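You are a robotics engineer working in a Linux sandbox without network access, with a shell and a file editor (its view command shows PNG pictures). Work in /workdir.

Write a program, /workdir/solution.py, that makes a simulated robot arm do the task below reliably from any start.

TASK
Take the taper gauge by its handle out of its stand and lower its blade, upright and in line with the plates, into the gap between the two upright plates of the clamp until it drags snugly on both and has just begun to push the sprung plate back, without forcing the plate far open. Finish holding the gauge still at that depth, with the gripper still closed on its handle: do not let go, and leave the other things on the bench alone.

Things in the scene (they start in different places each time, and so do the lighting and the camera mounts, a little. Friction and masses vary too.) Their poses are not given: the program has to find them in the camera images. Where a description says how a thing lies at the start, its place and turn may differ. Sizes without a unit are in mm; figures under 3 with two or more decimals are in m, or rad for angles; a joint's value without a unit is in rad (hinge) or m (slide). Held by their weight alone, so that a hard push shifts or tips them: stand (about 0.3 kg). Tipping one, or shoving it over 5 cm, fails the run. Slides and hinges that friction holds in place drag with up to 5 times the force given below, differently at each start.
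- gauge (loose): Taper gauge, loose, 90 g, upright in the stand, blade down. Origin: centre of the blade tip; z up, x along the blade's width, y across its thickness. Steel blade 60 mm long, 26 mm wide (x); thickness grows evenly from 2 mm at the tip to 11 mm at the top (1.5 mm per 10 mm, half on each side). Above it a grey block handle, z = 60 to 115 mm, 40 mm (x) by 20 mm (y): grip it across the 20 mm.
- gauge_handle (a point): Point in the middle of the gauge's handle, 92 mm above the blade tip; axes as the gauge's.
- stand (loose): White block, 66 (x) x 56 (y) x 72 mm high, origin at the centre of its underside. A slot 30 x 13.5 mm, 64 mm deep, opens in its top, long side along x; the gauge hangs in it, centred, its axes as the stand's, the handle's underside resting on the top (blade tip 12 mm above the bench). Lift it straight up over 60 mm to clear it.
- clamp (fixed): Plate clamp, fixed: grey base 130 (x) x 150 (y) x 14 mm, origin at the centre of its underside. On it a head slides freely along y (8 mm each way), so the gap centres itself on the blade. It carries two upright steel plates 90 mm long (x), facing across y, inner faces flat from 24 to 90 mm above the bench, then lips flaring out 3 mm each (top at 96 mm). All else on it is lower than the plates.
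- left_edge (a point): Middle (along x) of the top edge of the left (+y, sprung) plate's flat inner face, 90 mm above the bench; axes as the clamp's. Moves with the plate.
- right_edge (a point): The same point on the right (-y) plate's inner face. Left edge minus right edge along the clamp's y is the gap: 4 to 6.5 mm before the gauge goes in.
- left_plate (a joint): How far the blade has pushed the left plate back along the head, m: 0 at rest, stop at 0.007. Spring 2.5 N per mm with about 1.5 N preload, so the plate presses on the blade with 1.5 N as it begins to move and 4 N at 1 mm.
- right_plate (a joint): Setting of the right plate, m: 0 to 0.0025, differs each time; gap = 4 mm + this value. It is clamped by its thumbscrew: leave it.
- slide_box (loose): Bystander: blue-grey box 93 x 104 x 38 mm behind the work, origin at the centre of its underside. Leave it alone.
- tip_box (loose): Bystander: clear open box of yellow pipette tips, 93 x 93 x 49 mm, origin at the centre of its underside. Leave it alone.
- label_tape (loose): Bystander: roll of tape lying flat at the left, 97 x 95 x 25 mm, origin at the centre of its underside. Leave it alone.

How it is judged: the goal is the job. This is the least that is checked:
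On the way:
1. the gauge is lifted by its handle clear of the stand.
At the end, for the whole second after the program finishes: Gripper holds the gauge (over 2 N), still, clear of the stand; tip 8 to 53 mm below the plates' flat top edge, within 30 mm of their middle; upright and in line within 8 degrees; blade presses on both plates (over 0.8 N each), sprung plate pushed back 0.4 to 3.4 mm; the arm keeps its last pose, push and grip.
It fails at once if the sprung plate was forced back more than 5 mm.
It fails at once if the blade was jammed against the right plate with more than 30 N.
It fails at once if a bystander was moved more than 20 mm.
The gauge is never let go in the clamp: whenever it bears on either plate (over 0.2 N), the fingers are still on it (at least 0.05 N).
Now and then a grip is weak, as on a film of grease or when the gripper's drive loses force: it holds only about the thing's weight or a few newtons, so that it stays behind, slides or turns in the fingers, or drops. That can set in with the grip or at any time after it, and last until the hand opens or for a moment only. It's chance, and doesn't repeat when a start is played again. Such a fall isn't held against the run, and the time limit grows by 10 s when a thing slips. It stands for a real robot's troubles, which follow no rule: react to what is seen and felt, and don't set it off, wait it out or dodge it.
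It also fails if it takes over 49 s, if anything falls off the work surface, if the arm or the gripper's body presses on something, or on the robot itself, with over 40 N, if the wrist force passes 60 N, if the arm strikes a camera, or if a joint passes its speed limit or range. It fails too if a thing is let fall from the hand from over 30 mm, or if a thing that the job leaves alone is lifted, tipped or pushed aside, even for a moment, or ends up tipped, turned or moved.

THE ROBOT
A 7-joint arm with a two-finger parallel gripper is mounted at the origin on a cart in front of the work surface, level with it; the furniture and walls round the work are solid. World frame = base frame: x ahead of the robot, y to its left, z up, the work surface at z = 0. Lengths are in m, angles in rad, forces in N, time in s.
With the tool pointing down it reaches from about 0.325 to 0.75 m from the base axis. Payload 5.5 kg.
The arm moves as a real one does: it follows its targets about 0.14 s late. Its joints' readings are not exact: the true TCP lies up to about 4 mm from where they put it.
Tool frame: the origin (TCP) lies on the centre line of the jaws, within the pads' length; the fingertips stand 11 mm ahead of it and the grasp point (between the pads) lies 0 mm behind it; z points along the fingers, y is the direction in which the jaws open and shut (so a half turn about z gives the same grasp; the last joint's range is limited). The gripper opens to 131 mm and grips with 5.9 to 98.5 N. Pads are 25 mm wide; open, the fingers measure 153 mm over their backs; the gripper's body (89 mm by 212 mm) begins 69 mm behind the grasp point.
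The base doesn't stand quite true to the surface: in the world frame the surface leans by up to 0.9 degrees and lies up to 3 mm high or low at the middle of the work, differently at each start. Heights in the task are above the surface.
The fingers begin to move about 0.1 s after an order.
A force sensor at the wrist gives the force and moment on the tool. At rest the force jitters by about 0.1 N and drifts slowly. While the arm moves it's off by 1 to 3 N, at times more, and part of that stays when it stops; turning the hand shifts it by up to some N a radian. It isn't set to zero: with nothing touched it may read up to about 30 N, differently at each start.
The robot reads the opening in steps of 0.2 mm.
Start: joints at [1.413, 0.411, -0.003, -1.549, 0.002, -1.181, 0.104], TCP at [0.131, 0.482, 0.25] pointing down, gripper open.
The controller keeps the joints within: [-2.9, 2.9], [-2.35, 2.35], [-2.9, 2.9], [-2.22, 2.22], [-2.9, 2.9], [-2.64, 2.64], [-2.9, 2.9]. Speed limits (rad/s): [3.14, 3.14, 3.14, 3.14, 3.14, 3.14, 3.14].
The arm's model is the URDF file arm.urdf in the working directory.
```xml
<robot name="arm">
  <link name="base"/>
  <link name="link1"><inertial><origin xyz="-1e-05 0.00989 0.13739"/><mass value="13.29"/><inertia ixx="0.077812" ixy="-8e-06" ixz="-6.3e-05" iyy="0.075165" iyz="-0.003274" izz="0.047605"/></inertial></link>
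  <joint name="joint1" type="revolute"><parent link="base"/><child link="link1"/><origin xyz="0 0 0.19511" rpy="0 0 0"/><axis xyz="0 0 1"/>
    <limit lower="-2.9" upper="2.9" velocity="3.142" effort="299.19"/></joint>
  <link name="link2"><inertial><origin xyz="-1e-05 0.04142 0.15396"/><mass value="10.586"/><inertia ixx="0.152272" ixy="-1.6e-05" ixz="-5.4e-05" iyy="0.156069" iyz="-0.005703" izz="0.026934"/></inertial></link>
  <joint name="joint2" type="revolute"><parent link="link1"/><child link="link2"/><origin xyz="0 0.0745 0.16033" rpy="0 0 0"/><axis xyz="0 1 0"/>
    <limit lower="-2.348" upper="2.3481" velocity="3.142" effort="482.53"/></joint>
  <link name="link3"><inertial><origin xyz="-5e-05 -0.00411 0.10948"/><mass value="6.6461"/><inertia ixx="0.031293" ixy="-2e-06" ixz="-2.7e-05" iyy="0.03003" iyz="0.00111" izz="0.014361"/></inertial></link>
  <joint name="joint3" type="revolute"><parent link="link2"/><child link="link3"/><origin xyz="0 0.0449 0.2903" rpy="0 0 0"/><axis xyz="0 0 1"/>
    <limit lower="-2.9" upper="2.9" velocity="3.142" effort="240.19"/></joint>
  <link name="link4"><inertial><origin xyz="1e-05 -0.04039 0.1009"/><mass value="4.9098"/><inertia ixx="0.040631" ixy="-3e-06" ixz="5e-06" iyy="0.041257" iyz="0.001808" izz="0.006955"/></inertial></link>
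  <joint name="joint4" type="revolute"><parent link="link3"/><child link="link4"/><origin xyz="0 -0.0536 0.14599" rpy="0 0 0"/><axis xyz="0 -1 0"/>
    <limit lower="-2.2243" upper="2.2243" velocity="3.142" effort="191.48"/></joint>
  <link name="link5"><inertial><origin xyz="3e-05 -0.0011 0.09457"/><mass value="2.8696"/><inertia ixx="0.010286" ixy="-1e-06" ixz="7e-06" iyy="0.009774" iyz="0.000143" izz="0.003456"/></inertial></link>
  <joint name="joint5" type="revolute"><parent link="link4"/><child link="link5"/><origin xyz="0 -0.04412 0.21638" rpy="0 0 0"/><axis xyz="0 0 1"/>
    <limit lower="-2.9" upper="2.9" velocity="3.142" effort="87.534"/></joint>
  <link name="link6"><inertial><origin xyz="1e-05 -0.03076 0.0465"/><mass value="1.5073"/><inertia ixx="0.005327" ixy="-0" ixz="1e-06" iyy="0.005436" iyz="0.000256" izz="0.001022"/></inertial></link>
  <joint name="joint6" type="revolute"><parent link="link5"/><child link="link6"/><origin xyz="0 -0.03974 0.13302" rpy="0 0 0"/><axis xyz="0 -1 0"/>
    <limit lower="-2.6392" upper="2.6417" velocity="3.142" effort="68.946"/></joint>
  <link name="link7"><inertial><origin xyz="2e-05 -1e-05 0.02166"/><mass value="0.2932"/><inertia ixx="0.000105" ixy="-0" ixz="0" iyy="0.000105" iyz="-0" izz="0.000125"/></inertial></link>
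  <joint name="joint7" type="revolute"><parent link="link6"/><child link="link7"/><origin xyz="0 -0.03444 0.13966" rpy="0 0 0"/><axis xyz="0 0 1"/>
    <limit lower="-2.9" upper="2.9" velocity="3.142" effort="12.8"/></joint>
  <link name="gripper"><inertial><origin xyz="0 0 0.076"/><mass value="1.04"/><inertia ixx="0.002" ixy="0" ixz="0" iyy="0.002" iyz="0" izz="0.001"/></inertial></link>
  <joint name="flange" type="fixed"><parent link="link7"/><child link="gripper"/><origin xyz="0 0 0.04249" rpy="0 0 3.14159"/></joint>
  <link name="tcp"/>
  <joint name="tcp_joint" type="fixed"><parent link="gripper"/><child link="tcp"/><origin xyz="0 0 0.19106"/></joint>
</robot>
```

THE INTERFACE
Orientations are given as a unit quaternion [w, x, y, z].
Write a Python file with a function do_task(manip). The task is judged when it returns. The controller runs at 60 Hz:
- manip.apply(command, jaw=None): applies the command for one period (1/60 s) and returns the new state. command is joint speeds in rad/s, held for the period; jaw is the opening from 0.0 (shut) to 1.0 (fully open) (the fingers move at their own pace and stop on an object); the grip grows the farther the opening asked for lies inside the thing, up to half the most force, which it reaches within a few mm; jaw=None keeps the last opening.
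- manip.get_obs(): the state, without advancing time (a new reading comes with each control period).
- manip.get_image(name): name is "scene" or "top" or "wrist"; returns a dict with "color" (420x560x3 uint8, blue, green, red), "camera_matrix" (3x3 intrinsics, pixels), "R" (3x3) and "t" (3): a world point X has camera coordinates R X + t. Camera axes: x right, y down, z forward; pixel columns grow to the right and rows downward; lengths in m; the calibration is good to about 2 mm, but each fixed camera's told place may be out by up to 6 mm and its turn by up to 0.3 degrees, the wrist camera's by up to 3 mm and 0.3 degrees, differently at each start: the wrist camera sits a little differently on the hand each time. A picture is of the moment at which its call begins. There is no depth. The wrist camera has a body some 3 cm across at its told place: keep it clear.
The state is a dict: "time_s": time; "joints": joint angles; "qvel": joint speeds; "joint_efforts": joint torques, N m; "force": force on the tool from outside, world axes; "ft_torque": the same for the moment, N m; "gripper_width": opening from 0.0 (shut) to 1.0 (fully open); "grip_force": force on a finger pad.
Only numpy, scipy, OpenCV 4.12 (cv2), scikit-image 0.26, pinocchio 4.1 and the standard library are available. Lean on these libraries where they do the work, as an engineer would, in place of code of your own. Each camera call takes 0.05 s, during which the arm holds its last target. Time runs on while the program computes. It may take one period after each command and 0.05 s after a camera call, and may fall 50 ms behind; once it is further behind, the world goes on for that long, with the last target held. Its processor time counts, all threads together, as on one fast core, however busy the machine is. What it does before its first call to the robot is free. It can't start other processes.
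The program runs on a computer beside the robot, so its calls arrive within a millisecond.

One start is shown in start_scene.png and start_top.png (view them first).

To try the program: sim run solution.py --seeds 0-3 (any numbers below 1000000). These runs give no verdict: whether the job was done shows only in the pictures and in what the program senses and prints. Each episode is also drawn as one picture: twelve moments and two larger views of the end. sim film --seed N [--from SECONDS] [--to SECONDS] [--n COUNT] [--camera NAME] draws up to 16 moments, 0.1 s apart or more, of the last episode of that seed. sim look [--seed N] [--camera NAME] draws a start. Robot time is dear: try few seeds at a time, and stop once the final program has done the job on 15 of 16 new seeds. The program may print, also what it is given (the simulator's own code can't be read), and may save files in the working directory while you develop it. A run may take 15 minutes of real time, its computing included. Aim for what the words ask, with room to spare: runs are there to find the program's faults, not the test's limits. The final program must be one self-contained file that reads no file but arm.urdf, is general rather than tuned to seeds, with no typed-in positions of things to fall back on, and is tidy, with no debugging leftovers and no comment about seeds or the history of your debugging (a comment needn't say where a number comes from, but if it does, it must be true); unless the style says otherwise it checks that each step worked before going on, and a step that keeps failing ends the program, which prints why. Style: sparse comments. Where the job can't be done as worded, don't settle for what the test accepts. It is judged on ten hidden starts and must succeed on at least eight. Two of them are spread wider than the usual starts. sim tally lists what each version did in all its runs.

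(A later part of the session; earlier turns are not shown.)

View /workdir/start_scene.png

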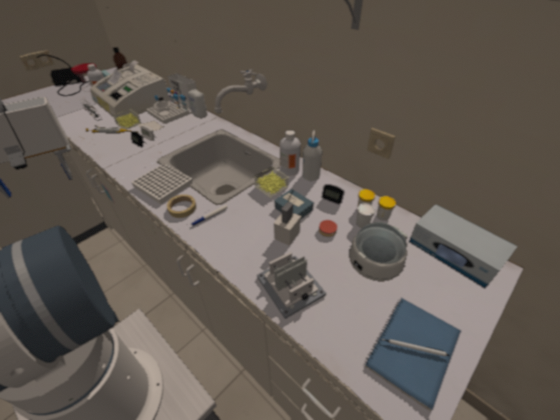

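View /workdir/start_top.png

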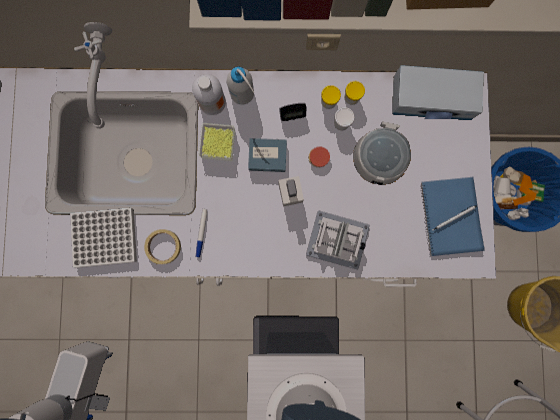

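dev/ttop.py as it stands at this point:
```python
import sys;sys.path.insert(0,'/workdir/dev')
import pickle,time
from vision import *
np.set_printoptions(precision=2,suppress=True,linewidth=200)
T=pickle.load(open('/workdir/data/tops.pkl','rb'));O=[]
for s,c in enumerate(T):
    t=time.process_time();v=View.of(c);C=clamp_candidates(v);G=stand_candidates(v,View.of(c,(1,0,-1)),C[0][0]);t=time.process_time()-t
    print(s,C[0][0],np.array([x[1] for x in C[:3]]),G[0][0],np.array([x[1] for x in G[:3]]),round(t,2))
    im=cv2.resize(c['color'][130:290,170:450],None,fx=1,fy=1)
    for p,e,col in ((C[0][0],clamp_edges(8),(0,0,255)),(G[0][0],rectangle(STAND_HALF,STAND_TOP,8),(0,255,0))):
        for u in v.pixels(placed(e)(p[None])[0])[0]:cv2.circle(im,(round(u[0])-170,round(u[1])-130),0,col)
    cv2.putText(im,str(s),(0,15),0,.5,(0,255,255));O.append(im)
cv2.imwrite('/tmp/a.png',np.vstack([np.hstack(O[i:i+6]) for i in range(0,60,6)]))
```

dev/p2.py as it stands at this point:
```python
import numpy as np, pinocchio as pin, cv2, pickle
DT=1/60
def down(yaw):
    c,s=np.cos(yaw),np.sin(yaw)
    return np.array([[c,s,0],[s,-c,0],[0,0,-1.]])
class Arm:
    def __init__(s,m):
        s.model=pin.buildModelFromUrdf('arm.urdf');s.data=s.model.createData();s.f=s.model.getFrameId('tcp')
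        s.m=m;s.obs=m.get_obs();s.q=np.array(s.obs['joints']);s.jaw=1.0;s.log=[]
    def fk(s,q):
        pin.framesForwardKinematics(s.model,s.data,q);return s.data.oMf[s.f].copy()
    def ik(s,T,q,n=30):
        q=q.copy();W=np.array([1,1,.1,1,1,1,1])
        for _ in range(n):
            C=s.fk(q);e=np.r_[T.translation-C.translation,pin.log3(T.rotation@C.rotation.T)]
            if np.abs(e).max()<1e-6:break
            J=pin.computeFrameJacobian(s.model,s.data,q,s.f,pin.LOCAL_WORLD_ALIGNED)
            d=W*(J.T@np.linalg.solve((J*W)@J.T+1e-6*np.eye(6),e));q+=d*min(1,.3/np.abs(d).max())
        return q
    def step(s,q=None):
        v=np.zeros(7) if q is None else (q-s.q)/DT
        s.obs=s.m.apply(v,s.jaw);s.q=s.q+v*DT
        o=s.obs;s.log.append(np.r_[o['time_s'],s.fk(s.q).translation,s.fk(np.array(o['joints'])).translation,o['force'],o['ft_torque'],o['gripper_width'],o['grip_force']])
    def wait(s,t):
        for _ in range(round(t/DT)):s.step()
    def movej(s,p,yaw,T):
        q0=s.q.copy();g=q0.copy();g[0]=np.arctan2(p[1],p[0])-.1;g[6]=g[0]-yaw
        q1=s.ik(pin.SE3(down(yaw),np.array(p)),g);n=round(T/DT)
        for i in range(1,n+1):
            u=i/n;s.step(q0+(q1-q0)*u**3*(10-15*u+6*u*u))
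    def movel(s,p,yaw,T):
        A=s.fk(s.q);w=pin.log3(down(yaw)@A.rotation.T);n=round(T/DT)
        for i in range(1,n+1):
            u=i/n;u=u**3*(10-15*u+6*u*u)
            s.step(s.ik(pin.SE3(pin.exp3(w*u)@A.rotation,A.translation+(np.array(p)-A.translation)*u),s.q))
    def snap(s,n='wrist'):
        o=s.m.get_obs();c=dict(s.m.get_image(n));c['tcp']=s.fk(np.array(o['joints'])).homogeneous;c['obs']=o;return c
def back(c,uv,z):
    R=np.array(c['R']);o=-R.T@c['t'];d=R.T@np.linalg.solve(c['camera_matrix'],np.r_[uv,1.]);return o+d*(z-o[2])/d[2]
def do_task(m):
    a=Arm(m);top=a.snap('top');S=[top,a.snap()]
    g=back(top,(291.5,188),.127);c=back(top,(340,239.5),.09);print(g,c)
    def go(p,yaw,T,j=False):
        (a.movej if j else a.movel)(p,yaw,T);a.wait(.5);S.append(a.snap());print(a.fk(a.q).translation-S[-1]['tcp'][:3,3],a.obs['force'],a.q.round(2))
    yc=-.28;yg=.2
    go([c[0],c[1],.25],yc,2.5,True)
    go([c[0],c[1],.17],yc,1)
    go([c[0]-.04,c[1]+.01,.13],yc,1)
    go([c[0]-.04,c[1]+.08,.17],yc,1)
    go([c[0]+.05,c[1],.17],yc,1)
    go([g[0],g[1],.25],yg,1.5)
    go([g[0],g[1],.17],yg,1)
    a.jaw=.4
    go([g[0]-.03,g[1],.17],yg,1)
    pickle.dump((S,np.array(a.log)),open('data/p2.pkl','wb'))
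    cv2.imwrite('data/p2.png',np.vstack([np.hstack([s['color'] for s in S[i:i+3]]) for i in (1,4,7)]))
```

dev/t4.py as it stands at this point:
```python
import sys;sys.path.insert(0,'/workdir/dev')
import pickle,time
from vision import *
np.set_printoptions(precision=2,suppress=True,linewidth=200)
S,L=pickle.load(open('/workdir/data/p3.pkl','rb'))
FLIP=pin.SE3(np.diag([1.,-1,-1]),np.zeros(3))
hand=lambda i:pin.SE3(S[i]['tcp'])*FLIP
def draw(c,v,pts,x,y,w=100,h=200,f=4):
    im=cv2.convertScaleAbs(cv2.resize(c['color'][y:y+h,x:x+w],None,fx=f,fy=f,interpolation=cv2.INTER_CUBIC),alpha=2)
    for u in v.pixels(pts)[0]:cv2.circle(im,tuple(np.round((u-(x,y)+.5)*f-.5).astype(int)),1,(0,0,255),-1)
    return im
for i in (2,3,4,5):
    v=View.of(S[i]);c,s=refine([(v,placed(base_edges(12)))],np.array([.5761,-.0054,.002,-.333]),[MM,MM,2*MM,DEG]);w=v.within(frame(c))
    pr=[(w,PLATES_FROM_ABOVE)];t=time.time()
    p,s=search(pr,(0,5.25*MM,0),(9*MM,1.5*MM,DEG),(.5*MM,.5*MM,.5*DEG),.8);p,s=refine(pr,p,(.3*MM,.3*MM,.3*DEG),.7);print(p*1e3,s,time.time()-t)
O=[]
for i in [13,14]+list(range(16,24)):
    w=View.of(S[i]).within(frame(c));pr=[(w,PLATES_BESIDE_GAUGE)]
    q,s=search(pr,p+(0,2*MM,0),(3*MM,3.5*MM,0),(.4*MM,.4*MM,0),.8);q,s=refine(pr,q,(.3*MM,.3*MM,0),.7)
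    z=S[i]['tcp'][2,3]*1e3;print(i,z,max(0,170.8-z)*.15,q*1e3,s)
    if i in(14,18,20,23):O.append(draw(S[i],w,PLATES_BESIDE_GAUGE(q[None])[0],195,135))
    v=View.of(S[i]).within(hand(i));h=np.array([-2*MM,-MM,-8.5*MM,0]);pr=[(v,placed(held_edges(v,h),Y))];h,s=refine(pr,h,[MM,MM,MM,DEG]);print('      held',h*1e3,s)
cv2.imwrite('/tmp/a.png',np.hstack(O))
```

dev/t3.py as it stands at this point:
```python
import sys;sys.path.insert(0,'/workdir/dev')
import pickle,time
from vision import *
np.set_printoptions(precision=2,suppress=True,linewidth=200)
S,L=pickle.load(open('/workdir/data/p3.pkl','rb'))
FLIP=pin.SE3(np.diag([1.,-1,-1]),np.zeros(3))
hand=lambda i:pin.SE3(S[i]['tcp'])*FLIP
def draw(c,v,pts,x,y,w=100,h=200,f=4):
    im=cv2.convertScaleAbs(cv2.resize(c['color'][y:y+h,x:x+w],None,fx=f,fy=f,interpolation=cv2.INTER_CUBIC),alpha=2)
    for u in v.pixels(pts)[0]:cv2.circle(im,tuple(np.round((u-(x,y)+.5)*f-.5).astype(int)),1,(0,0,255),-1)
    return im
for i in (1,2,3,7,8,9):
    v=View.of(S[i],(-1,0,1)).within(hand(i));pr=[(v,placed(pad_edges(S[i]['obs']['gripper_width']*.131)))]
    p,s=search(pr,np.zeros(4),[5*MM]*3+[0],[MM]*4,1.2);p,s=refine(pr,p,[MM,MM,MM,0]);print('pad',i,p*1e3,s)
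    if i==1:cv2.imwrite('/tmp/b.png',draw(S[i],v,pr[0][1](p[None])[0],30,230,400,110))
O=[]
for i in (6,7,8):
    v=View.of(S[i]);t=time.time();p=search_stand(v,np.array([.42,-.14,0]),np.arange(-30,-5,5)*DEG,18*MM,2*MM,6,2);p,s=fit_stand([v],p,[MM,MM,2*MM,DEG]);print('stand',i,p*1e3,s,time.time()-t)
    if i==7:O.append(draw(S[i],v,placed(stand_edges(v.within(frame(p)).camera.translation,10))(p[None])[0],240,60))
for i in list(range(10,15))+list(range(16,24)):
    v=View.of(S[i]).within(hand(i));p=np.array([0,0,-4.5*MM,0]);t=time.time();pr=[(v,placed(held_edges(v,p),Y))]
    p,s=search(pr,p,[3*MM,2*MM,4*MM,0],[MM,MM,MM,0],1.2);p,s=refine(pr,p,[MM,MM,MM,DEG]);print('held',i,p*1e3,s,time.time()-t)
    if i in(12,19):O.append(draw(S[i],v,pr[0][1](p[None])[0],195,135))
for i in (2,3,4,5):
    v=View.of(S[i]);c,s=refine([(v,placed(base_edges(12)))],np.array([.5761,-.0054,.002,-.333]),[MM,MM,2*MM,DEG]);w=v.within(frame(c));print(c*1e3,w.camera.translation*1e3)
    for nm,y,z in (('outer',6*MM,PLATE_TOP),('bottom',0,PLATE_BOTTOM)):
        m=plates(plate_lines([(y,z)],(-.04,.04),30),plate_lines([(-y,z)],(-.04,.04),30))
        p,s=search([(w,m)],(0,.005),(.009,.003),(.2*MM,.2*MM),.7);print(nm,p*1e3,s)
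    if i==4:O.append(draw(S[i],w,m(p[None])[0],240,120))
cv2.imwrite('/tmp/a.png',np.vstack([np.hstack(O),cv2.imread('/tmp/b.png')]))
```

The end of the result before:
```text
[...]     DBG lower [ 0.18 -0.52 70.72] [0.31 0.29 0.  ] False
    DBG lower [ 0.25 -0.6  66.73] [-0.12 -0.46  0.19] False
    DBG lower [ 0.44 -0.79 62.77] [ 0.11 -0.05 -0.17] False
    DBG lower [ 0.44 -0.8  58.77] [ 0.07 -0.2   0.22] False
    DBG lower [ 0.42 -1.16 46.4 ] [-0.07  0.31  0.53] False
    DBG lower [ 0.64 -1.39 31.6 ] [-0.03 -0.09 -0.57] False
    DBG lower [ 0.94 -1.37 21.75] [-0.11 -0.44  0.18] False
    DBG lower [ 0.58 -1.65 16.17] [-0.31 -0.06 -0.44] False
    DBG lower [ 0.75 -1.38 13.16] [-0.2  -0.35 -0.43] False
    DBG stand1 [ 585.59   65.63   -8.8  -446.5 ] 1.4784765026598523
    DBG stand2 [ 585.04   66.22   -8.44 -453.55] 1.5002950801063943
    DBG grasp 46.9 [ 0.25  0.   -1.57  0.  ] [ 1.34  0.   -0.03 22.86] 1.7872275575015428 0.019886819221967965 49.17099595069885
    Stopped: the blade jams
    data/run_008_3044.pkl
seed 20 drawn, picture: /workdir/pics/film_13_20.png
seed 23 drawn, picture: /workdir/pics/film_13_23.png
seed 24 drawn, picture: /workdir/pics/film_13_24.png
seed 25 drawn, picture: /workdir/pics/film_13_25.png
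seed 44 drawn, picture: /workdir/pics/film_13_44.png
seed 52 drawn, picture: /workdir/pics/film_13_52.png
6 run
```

```bash
cd /workdir; cat > dev/common.py <<'E'
import sys,glob,pickle,time
exec(open('/workdir/dev/vision.py').read())
np.set_printoptions(precision=2,suppress=True,linewidth=220)
def load(k): return pickle.load(open(sorted(glob.glob('/workdir/data/run_%03d_*'%k))[0],'rb'))
def crop(c,x,y,w,h,f=4,v=None,pts=None,g=1.6):
    im=cv2.convertScaleAbs(cv2.resize(c['color'][y:y+h,x:x+w],None,fx=f,fy=f,interpolation=cv2.INTER_CUBIC),alpha=g)
    if v is not None:
        for u in v.pixels(pts)[0]:cv2.circle(im,tuple(np.round((u-(x,y)+.5)*f-.5).astype(int)),1,(0,0,255),-1)
    return im
E
cat > dev/t5.py <<'E'
exec(open('/workdir/dev/common.py').read())
R=[load(k) for k in range(9)]
cv2.imwrite('/tmp/a.png',np.vstack([np.hstack([crop(S[i],255,y,62,170,3) for S,L in R]) for i,y in ((2,75),(3,105))]+[np.hstack([crop(S[-1],215,130,62,170,3) for S,L in R])]))
S,L=R[6]
for o in L:
    if 7.3<o['time_s']<8.9:print('%.2f %.2f %.1f'%(o['time_s'],o['gripper_width']*131,o['grip_force']),o['force'],end=' | ')
E
python3 dev/t5.py
```

View /tmp/a.png

```text
7.32 60.09 0.0 [-14.27   6.25  -1.  ] | 7.33 60.09 0.0 [-14.25   6.22  -1.09] | 7.35 60.09 0.0 [-14.33   6.15  -1.02] | 7.37 60.09 0.0 [-14.22   6.36  -1.11] | 7.38 60.09 0.0 [-14.27   6.42  -1.16] | 7.40 60.09 0.0 [-14.26   6.39  -1.01] | 7.42 60.09 0.0 [-14.21   6.36  -1.05] | 7.43 60.09 0.0 [-14.13   6.38  -1.08] | 7.45 60.09 0.0 [-14.29   6.31  -1.16] | 7.47 60.09 0.0 [-14.34   6.42  -1.14] | 7.48 60.09 0.0 [-14.35   6.5   -1.3 ] | 7.50 60.09 0.0 [-14.27   6.56  -1.44] | 7.52 60.09 0.0 [-14.11   6.43  -1.22] | 7.53 59.02 0.0 [-13.95   6.44  -1.25] | 7.55 57.31 0.0 [-13.98   6.37  -1.18] | 7.57 54.96 0.0 [-13.97   6.59  -1.3 ] | 7.58 51.96 0.0 [-14.06   6.38  -0.99] | 7.60 48.97 0.0 [-13.89   6.21  -0.95] | 7.62 45.55 0.0 [-13.86   6.41  -0.84] | 7.63 41.91 0.0 [-13.82   6.41  -1.22] | 7.65 38.28 0.0 [-13.73   6.44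  -1.1 ] | 7.67 34.64 0.0 [-14.04   6.49  -0.83] | 7.68 30.79 0.0 [-13.96   6.46  -0.99] | 7.70 26.94 0.0 [-13.96   6.61  -1.07] | 7.72 23.09 0.0 [-14.08   6.73  -0.85] | 7.73 19.89 40.1 [-14.71   6.61  -1.57] | 7.75 19.89 49.1 [-13.75   6.55  -1.99] | 7.77 19.89 49.1 [-14.5    6.69  -1.85] | 7.78 19.89 49.1 [-14.41   6.46  -0.44] | 7.80 19.89 49.1 [-14.3    6.54  -1.83] | 7.82 19.89 49.1 [-14.19   6.57  -2.  ] | 7.83 19.89 49.1 [-14.36   6.43  -1.92] | 7.85 19.89 49.1 [-14.36   6.34  -2.  ] | 7.87 19.89 49.1 [-14.43   6.41  -2.01] | 7.88 19.89 49.1 [-14.44   6.29  -1.82] | 7.95 19.89 33.9 [-14.15   6.66  -1.87] | 7.97 19.89 28.3 [-14.22   6.57  -1.9 ] | 7.98 19.89 25.9 [-14.31   6.53  -1.98] | 8.00 19.89 24.8 [-14.19   6.62  -1.89] | 8.02 19.89 24.2 [-14.32   6.56  -1.92] | 8.03 19.89 24.0 [-14.23   6.54  -1.92] | 8.05 19.89 23.9 [-14.24   6.57  -2.13] | 8.07 19.89 23.8 [-14.25   6.34  -2.26] | 8.08 19.89 23.8 [-14.03   6.41  -2.6 ] | 8.10 19.89 23.7 [-13.81   6.47  -3.17] | 8.12 19.89 23.7 [-13.69   6.48  -3.03] | 8.13 19.89 23.7 [-13.58   6.52  -2.82] | 8.15 19.89 23.7 [-13.9    6.59  -2.71] | 8.17 19.89 23.7 [-13.93   6.68  -3.03] | 8.18 19.89 23.7 [-14.86   6.84  -2.76] | 8.20 19.89 23.7 [-14.34   7.64  -2.22] | 8.22 19.89 23.7 [-14.13   7.63  -2.56] | 8.23 19.89 23.7 [-13.97   7.71  -1.45] | 8.25 19.89 23.7 [-14.22   6.98  -1.12] | 8.27 19.89 23.7 [-14.1    6.51  -1.25] | 8.28 19.89 23.7 [-14.34   6.32  -1.12] | 8.30 19.89 23.7 [-14.75   6.85  -0.79] | 8.32 19.89 23.7 [-14.45   6.7   -1.09] | 8.33 19.89 23.7 [-14.35   6.99  -1.19] | 8.35 19.89 23.7 [-14.02   6.67  -1.56] | 8.37 19.89 23.7 [-14.11   6.69  -1.68] | 8.43 19.89 23.7 [-14.28   6.32  -2.02] | 8.45 19.89 23.7 [-14.33   6.53  -2.13] | 8.47 19.89 23.7 [-14.39   6.61  -2.21] | 8.48 19.89 23.7 [-14.34   6.53  -2.13] | 8.50 19.89 23.7 [-13.86   6.63  -2.14] | 8.52 19.89 23.7 [-13.88   6.57  -2.04] | 8.53 19.89 23.7 [-13.75   6.69  -1.87] | 8.55 19.89 23.7 [-14.03   6.69  -1.93] | 8.57 19.89 23.7 [-14.07   6.56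  -1.91] | 8.58 19.89 23.7 [-14.61   6.68  -1.93] | 8.65 19.89 23.7 [-14.21   6.85  -1.58] | 8.67 19.89 23.7 [-13.75   6.8   -1.23] | 8.68 19.89 23.7 [-13.96   6.89  -1.42] | 8.70 19.89 23.7 [-14.05   6.63  -1.42] | 8.72 19.89 23.7 [-13.63   6.41  -1.4 ] | 8.73 19.89 23.7 [-13.75   6.26  -1.68] | 8.75 19.89 23.7 [-14.12   6.15  -1.59] | 8.77 19.89 23.7 [-14.52   5.86  -1.38] | 8.78 19.89 23.7 [-14.11   5.84  -2.38] | 8.80 19.89 23.7 [-14.5    5.73  -2.03] | 8.87 19.89 23.7 [-14.87   7.09  -2.43] | 8.88 19.89 23.7 [-14.27   6.2   -2.61] |
```

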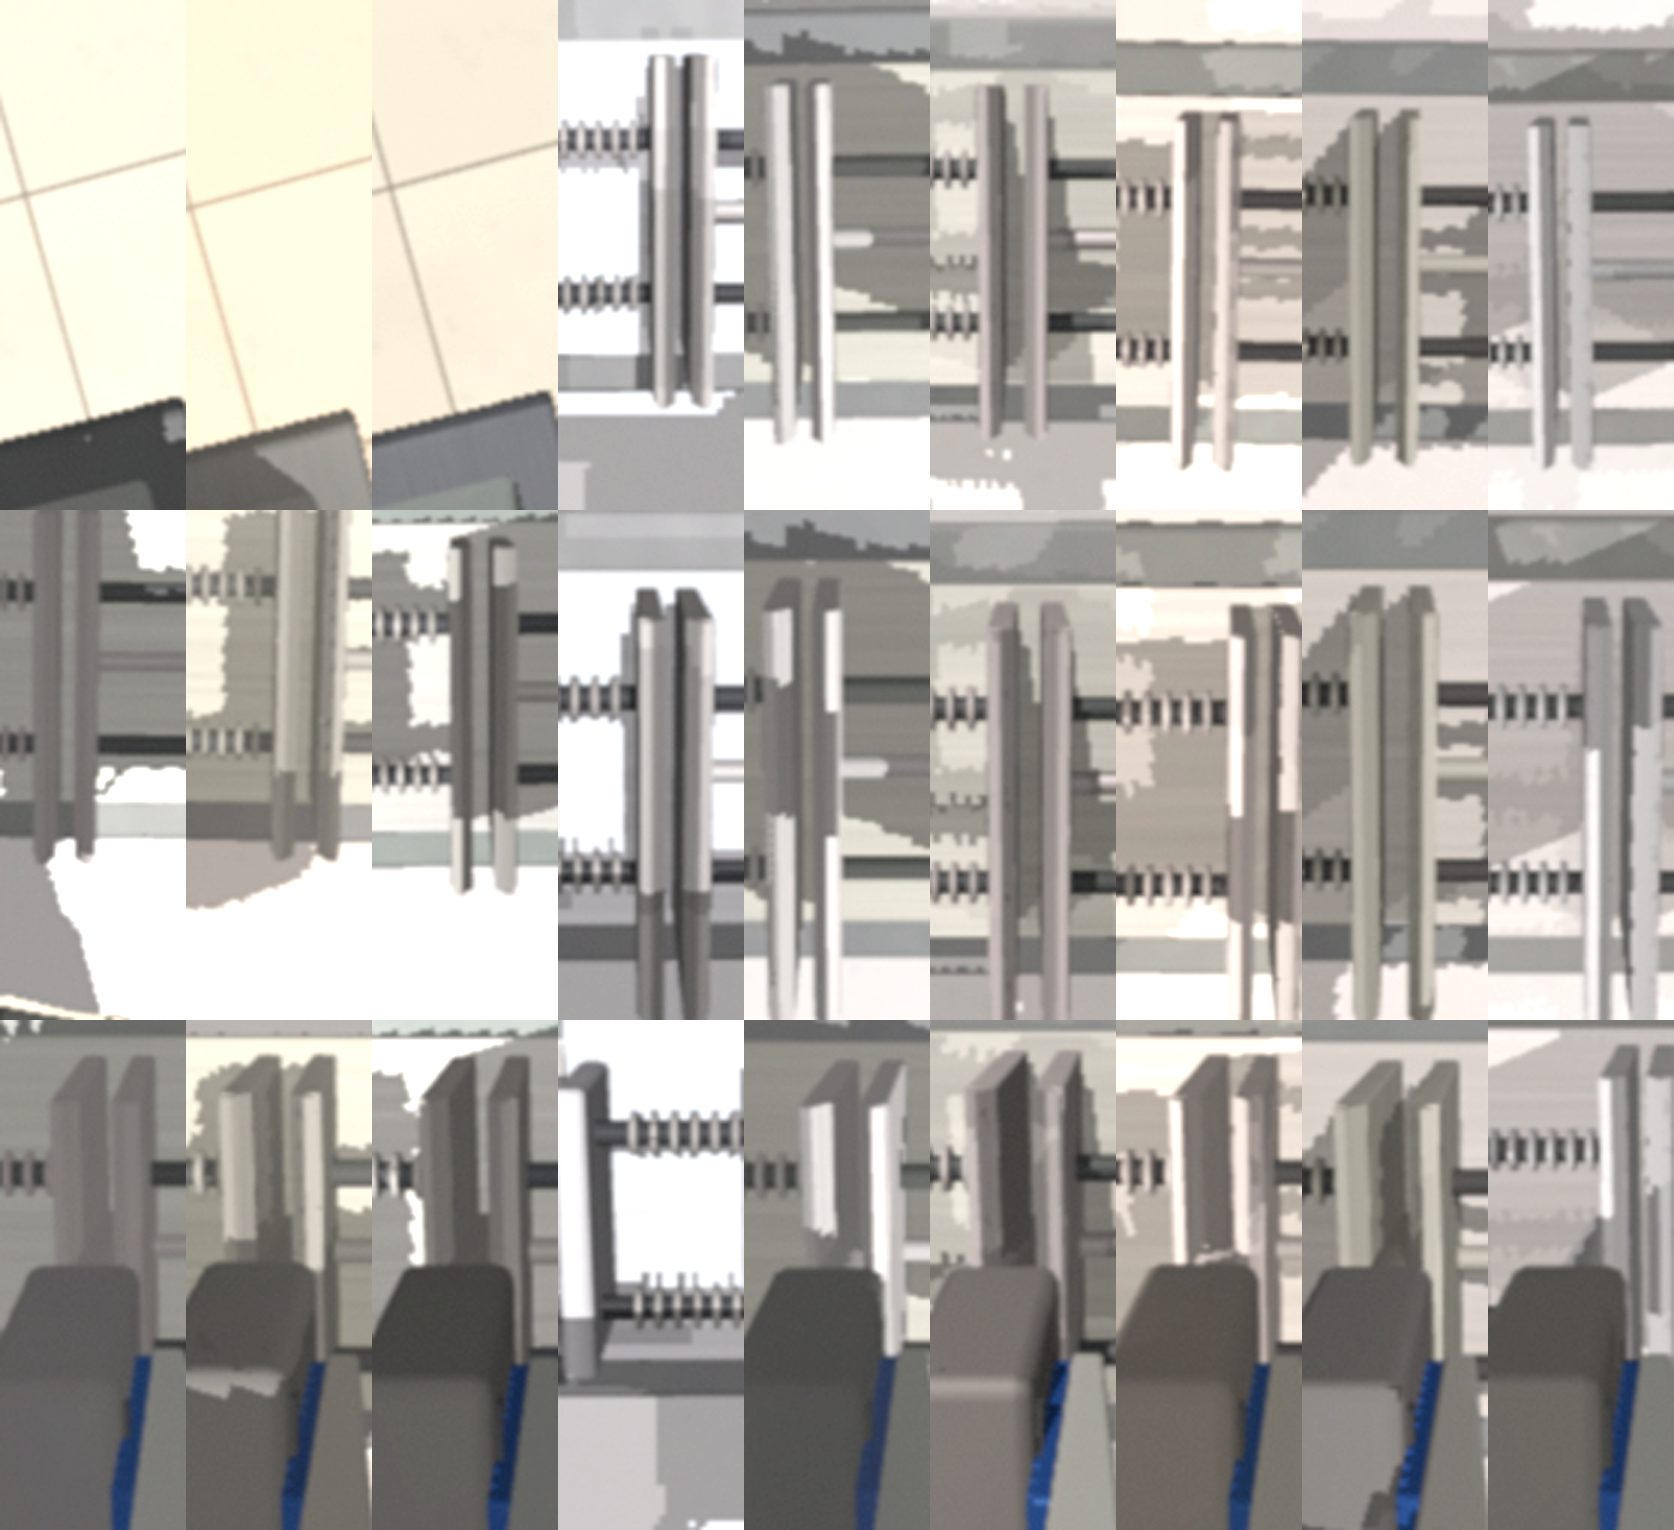

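```bash
cd /workdir; cat > dev/t6.py <<'E'
exec(open('/workdir/dev/common.py').read())
for k in map(int,sys.argv[1:]):
    S,L=load(k);p=0;print('run',k)
    for i,o in enumerate(L[:-30]):
        if o['grip_force']>1 and p<=1:
            print('  %.2f'%o['time_s'],np.array([x['grip_force'] for x in L[i:i+18]]).round(1),'%.4f %.4f'%(L[i+25]['grip_force'],L[i+45]['grip_force']))
        p=o['grip_force']
E
python3 dev/t6.py 0 1 2 4 5 6 7 8
```

```text
run 0
  7.16 [45.1 49.  49.  49.  49.  49.  49.  49.  49.  49.  49.  49.  49.  49.  49.  49.  49.  49. ] 48.9889 48.9879
run 1
  7.72 [40.4 49.1 49.1 49.1 49.1 49.1 49.1 49.1 49.1 49.1 49.1 49.1 49.1 49.1 49.1 49.1 49.1 49.1] 49.0725 49.0727
run 2
  7.79 [44.6 48.9 48.9 48.9 48.9 48.9 48.9 48.9 48.9 48.9 48.9 48.9 48.9 48.9 48.9 48.9 48.9 48.9] 48.8886 48.8885
run 4
  8.43 [38.7 49.2 49.2 49.2 49.2 49.2 49.2 49.2 49.2 49.2 49.2 49.2 49.2 49.2 49.2 49.2 49.2 49.2] 49.2331 49.2332
run 5
  8.23 [39.5 49.2 49.2 49.2 49.2 49.2 49.2 49.2 49.2 49.2 31.5 25.3 22.7 21.6 21.  20.7 20.6 20.6] 20.4961 20.4954
  14.80 [38.1 49.2 49.2 49.2 49.2 49.2 49.2 49.2 49.2 49.2 49.2 49.2 49.2 49.2 49.2 49.2 49.2 49.2] 49.2463 49.2468
run 6
  7.73 [40.1 49.1 49.1 49.1 49.1 49.1 49.1 49.1 49.1 49.1 33.9 28.3 25.9 24.8 24.2 24.  23.9 23.8] 23.7348 23.7341
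  14.60 [38.9 49.2 49.2 49.2 49.2 49.2 49.2 49.2 49.2 49.2 21.4 18.5 17.2 16.6 16.3 16.2 16.1 16.1] 16.0737 16.0754
  21.27 [38.9 49.2 49.2 49.2 49.2 49.2 49.2 49.2 49.2 49.2 49.2 49.2 49.2 49.2 49.2 49.2 49.2 49.2] 49.2189 49.2181
run 7
  7.56 [39.  49.2 49.2 49.2 49.2 49.2 49.2 49.2 49.2 49.2 49.2 49.2 49.2 49.2 49.2 49.2 49.2 49.2] 49.2048 49.2055
run 8
  8.23 [38.6 49.2 49.2 49.2 49.2 49.2 49.2 49.2 49.2 49.2 37.1 32.4 30.2 29.3 28.8 28.6 28.4 28.4] 28.3317 28.3323
  14.80 [39.2 49.2 49.2 49.2 49.2 49.2 49.2 49.2 49.2 49.2 32.4 30.2 29.3 28.8 28.6 28.4 28.4 28.4] 28.3323 28.3324
  21.45 [39.2 49.2 49.2 49.2 49.2 49.2 49.2 49.2 49.2 49.2 49.2 49.2 49.2 49.2 49.2 49.2 49.2 49.2] 49.2181 49.2175
  46.77 [39.3 49.2 49.2 49.2 49.2 49.2 49.2 49.2 49.2 49.2 49.2 49.2 49.2 49.2 49.2 49.2 49.2 49.2] 49.1718 49.1703
```

```bash
cd /workdir; cat > dev/exp.py <<'E'
def run(self):
    r=self.robot;r.centre_camera();o=View.of(self.overhead)
    self.clamp=frame(clamp_candidates(o)[0][0]);h=self.find_stand(o)
    r.go(shifted(h,z=6*MM),acceleration=.8);r.settle()
    for k in range(14):
        r.close()
        if k%2:r.look()
        r.wait(.3);z=r.force;g=r.grip;z0=r.pose.translation[2];top=0;A=r.aim
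        for _ in r.creep(-5*MM,.008):
            top=max(top,r.force[2]-z[2])
            if top>8:break
        print(k,'%.1f grip %.3f %.3f held %.2f moved %.2f'%(r.obs['time_s'],g,r.grip,top,1e3*(r.pose.translation[2]-z0)))
        r.jaw=28/131;r.wait(.3);r.go(A);r.wait(.1)
Job.run=run
E
cat dev/vision.py dev/control.py dev/exp.py > dev/try2.py; sim run dev/try2.py --seeds 52
```

```text
seed 52: ran (39.27 s, 0.5 s of it while the program computed)
  peaks (forces smoothed over 0.04 s; joint_speed as a share of its limit): {'wrist_N': 22.88, 'joint_speed': 0.46}
  printed:
    DBG stand1 [ 583.93457388   68.79137628   -6.15388692 -433.18721745] 1.706551052607077
    DBG stand2 [ 583.90134633   68.91468607   -6.85738394 -436.00520788] 1.7089764070276652
    0 5.7 grip 49.197 49.197 held 8.50 moved -0.06
    1 7.7 grip 49.200 49.198 held 0.31 moved -0.19
    2 9.6 grip 48.997 48.998 held 0.63 moved -0.23
    3 11.5 grip 24.873 24.868 held 0.99 moved -0.34
    4 13.4 grip 48.718 48.719 held 0.46 moved -0.23
    5 15.4 grip 48.005 48.016 held 0.80 moved -0.26
    6 17.3 grip 49.253 49.251 held 0.64 moved -0.19
    7 19.3 grip 49.160 49.171 held 0.50 moved -0.38
    8 22.2 grip 0.350 0.639 held 0.70 moved -0.51
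    9 25.3 grip 0.000 0.776 held 1.27 moved -0.46
    10 28.3 grip 0.000 0.756 held 1.08 moved -0.50
    11 31.3 grip 0.000 0.620 held 0.79 moved -0.51
    12 34.3 grip 0.000 0.629 held 1.10 moved -0.51
    13 37.3 grip 0.000 0.755 held 1.52 moved -0.50
seed 52 drawn, picture: /workdir/pics/film_14_52.png
1 run
```

View /workdir/pics/film_14_52.png

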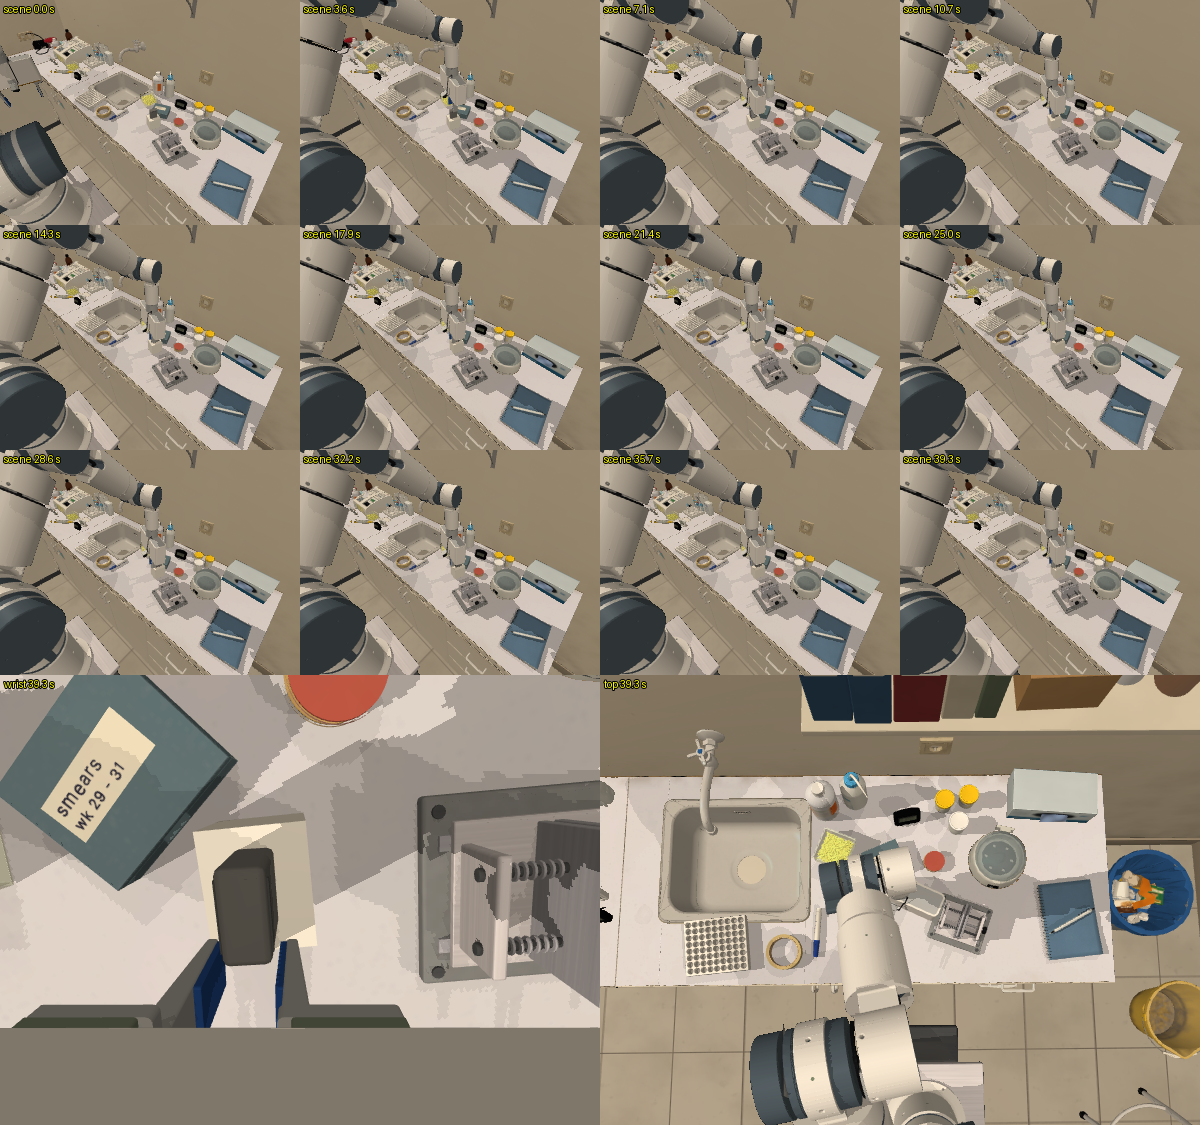

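```bash
cd /workdir; cat > dev/t7.py <<'E'
exec(open('/workdir/dev/common.py').read())
S2,_=pickle.load(open('data/p2.pkl','rb'));S3,_=pickle.load(open('data/p3.pkl','rb'))
V=[]
for c in [S2[2],S2[3],S2[6],S2[7],S2[8],S2[9],S3[2],S3[3],S3[4],S3[5],S3[8]]:
    v=View.of(c);p,s=refine([(v,placed(base_edges(12)))],np.array([.5755,-.005,0,-.339]),[MM,MM,2*MM,DEG]);print(p*1e3,s)
    if s>1.1:V.append(v.within(frame(p)))
ys=np.arange(-80,80,.2)*MM;zs=np.arange(105,5,-.4)*MM
e=line((-.03,0,0),(.03,0,0),20);M=[]
for z in zs:
    P=e[None,:,:3]+np.c_[0*ys,ys,0*ys+z][:,None]
    M.append(np.mean([v.support(P,e[:,3:6],e[:,6]>0,.7) for v in V],0))
M=np.array(M)
for i,j in peak_local_max(M,min_distance=5,num_peaks=30):print('y %.1f z %.1f %.2f'%(ys[j]*1e3,zs[i]*1e3,M[i,j]))
im=cv2.resize((M/M.max()*255).astype(np.uint8)[:,::-1],None,fx=2,fy=4)
cv2.imwrite('/tmp/a.png',im)
O=[]
for k in range(9):
    S,L=load(k);O.append(crop(S[3 if k>2 else 4],170,80,240,210,2.3))
cv2.imwrite('/tmp/b.png',np.vstack([np.hstack(O[i:i+3]) for i in (0,3,6)]))
E
python3 dev/t7.py
```

View /tmp/b.png

```text
[ 576.05   -5.51    1.23 -341.16] 1.7161045788686282
[ 575.81   -6.2     1.57 -341.78] 1.6353678099531963
[ 576.23   -5.86    1.58 -338.58] 1.757545222398121
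[ 575.62   -5.1    -0.85 -339.39] 1.544201132242837
[ 575.57   -5.86   -1.49 -334.32] 1.3462057828723362
[ 575.54   -6.28   -0.43 -336.22] 1.455359266224716
[ 575.44   -4.54   -0.65 -338.85] 1.7903526644802519
[ 575.13   -5.05   -0.18 -341.06] 1.6604861117207694
[ 575.69   -5.26    0.41 -338.05] 1.3494587951449262
[ 575.78   -4.68    0.73 -340.73] 1.638582703299584
[ 576.29   -6.51    0.4  -336.29] 0.38916120215714445
y 75.2 z 11.0 1.49
y -54.8 z 72.2 1.43
y -60.4 z 44.6 1.37
y 56.6 z 52.2 1.35
y 59.4 z 42.2 1.26
y 45.4 z 73.0 1.18
y -9.0 z 97.0 1.12
y 6.2 z 91.8 1.11
y -58.2 z 53.4 1.11
y 72.6 z 23.0 1.10
y -1.8 z 87.0 1.06
y -75.4 z 10.6 1.06
y -3.0 z 91.8 1.04
y -2.2 z 78.6 0.99
y 0.6 z 91.4 0.98
y -1.8 z 97.4 0.98
y 1.2 z 79.0 0.97
y 8.6 z 32.6 0.96
y 56.4 z 13.0 0.94
y 52.8 z 70.6 0.93
y 8.0 z 54.6 0.93
y 11.8 z 44.6 0.92
y -51.2 z 89.4 0.92
y 7.2 z 58.6 0.91
y 3.4 z 99.0 0.91
y 0.8 z 74.6 0.90
y -2.8 z 8.2 0.89
y -63.8 z 71.4 0.89
y -69.8 z 42.6 0.88
y -2.0 z 70.6 0.88
```

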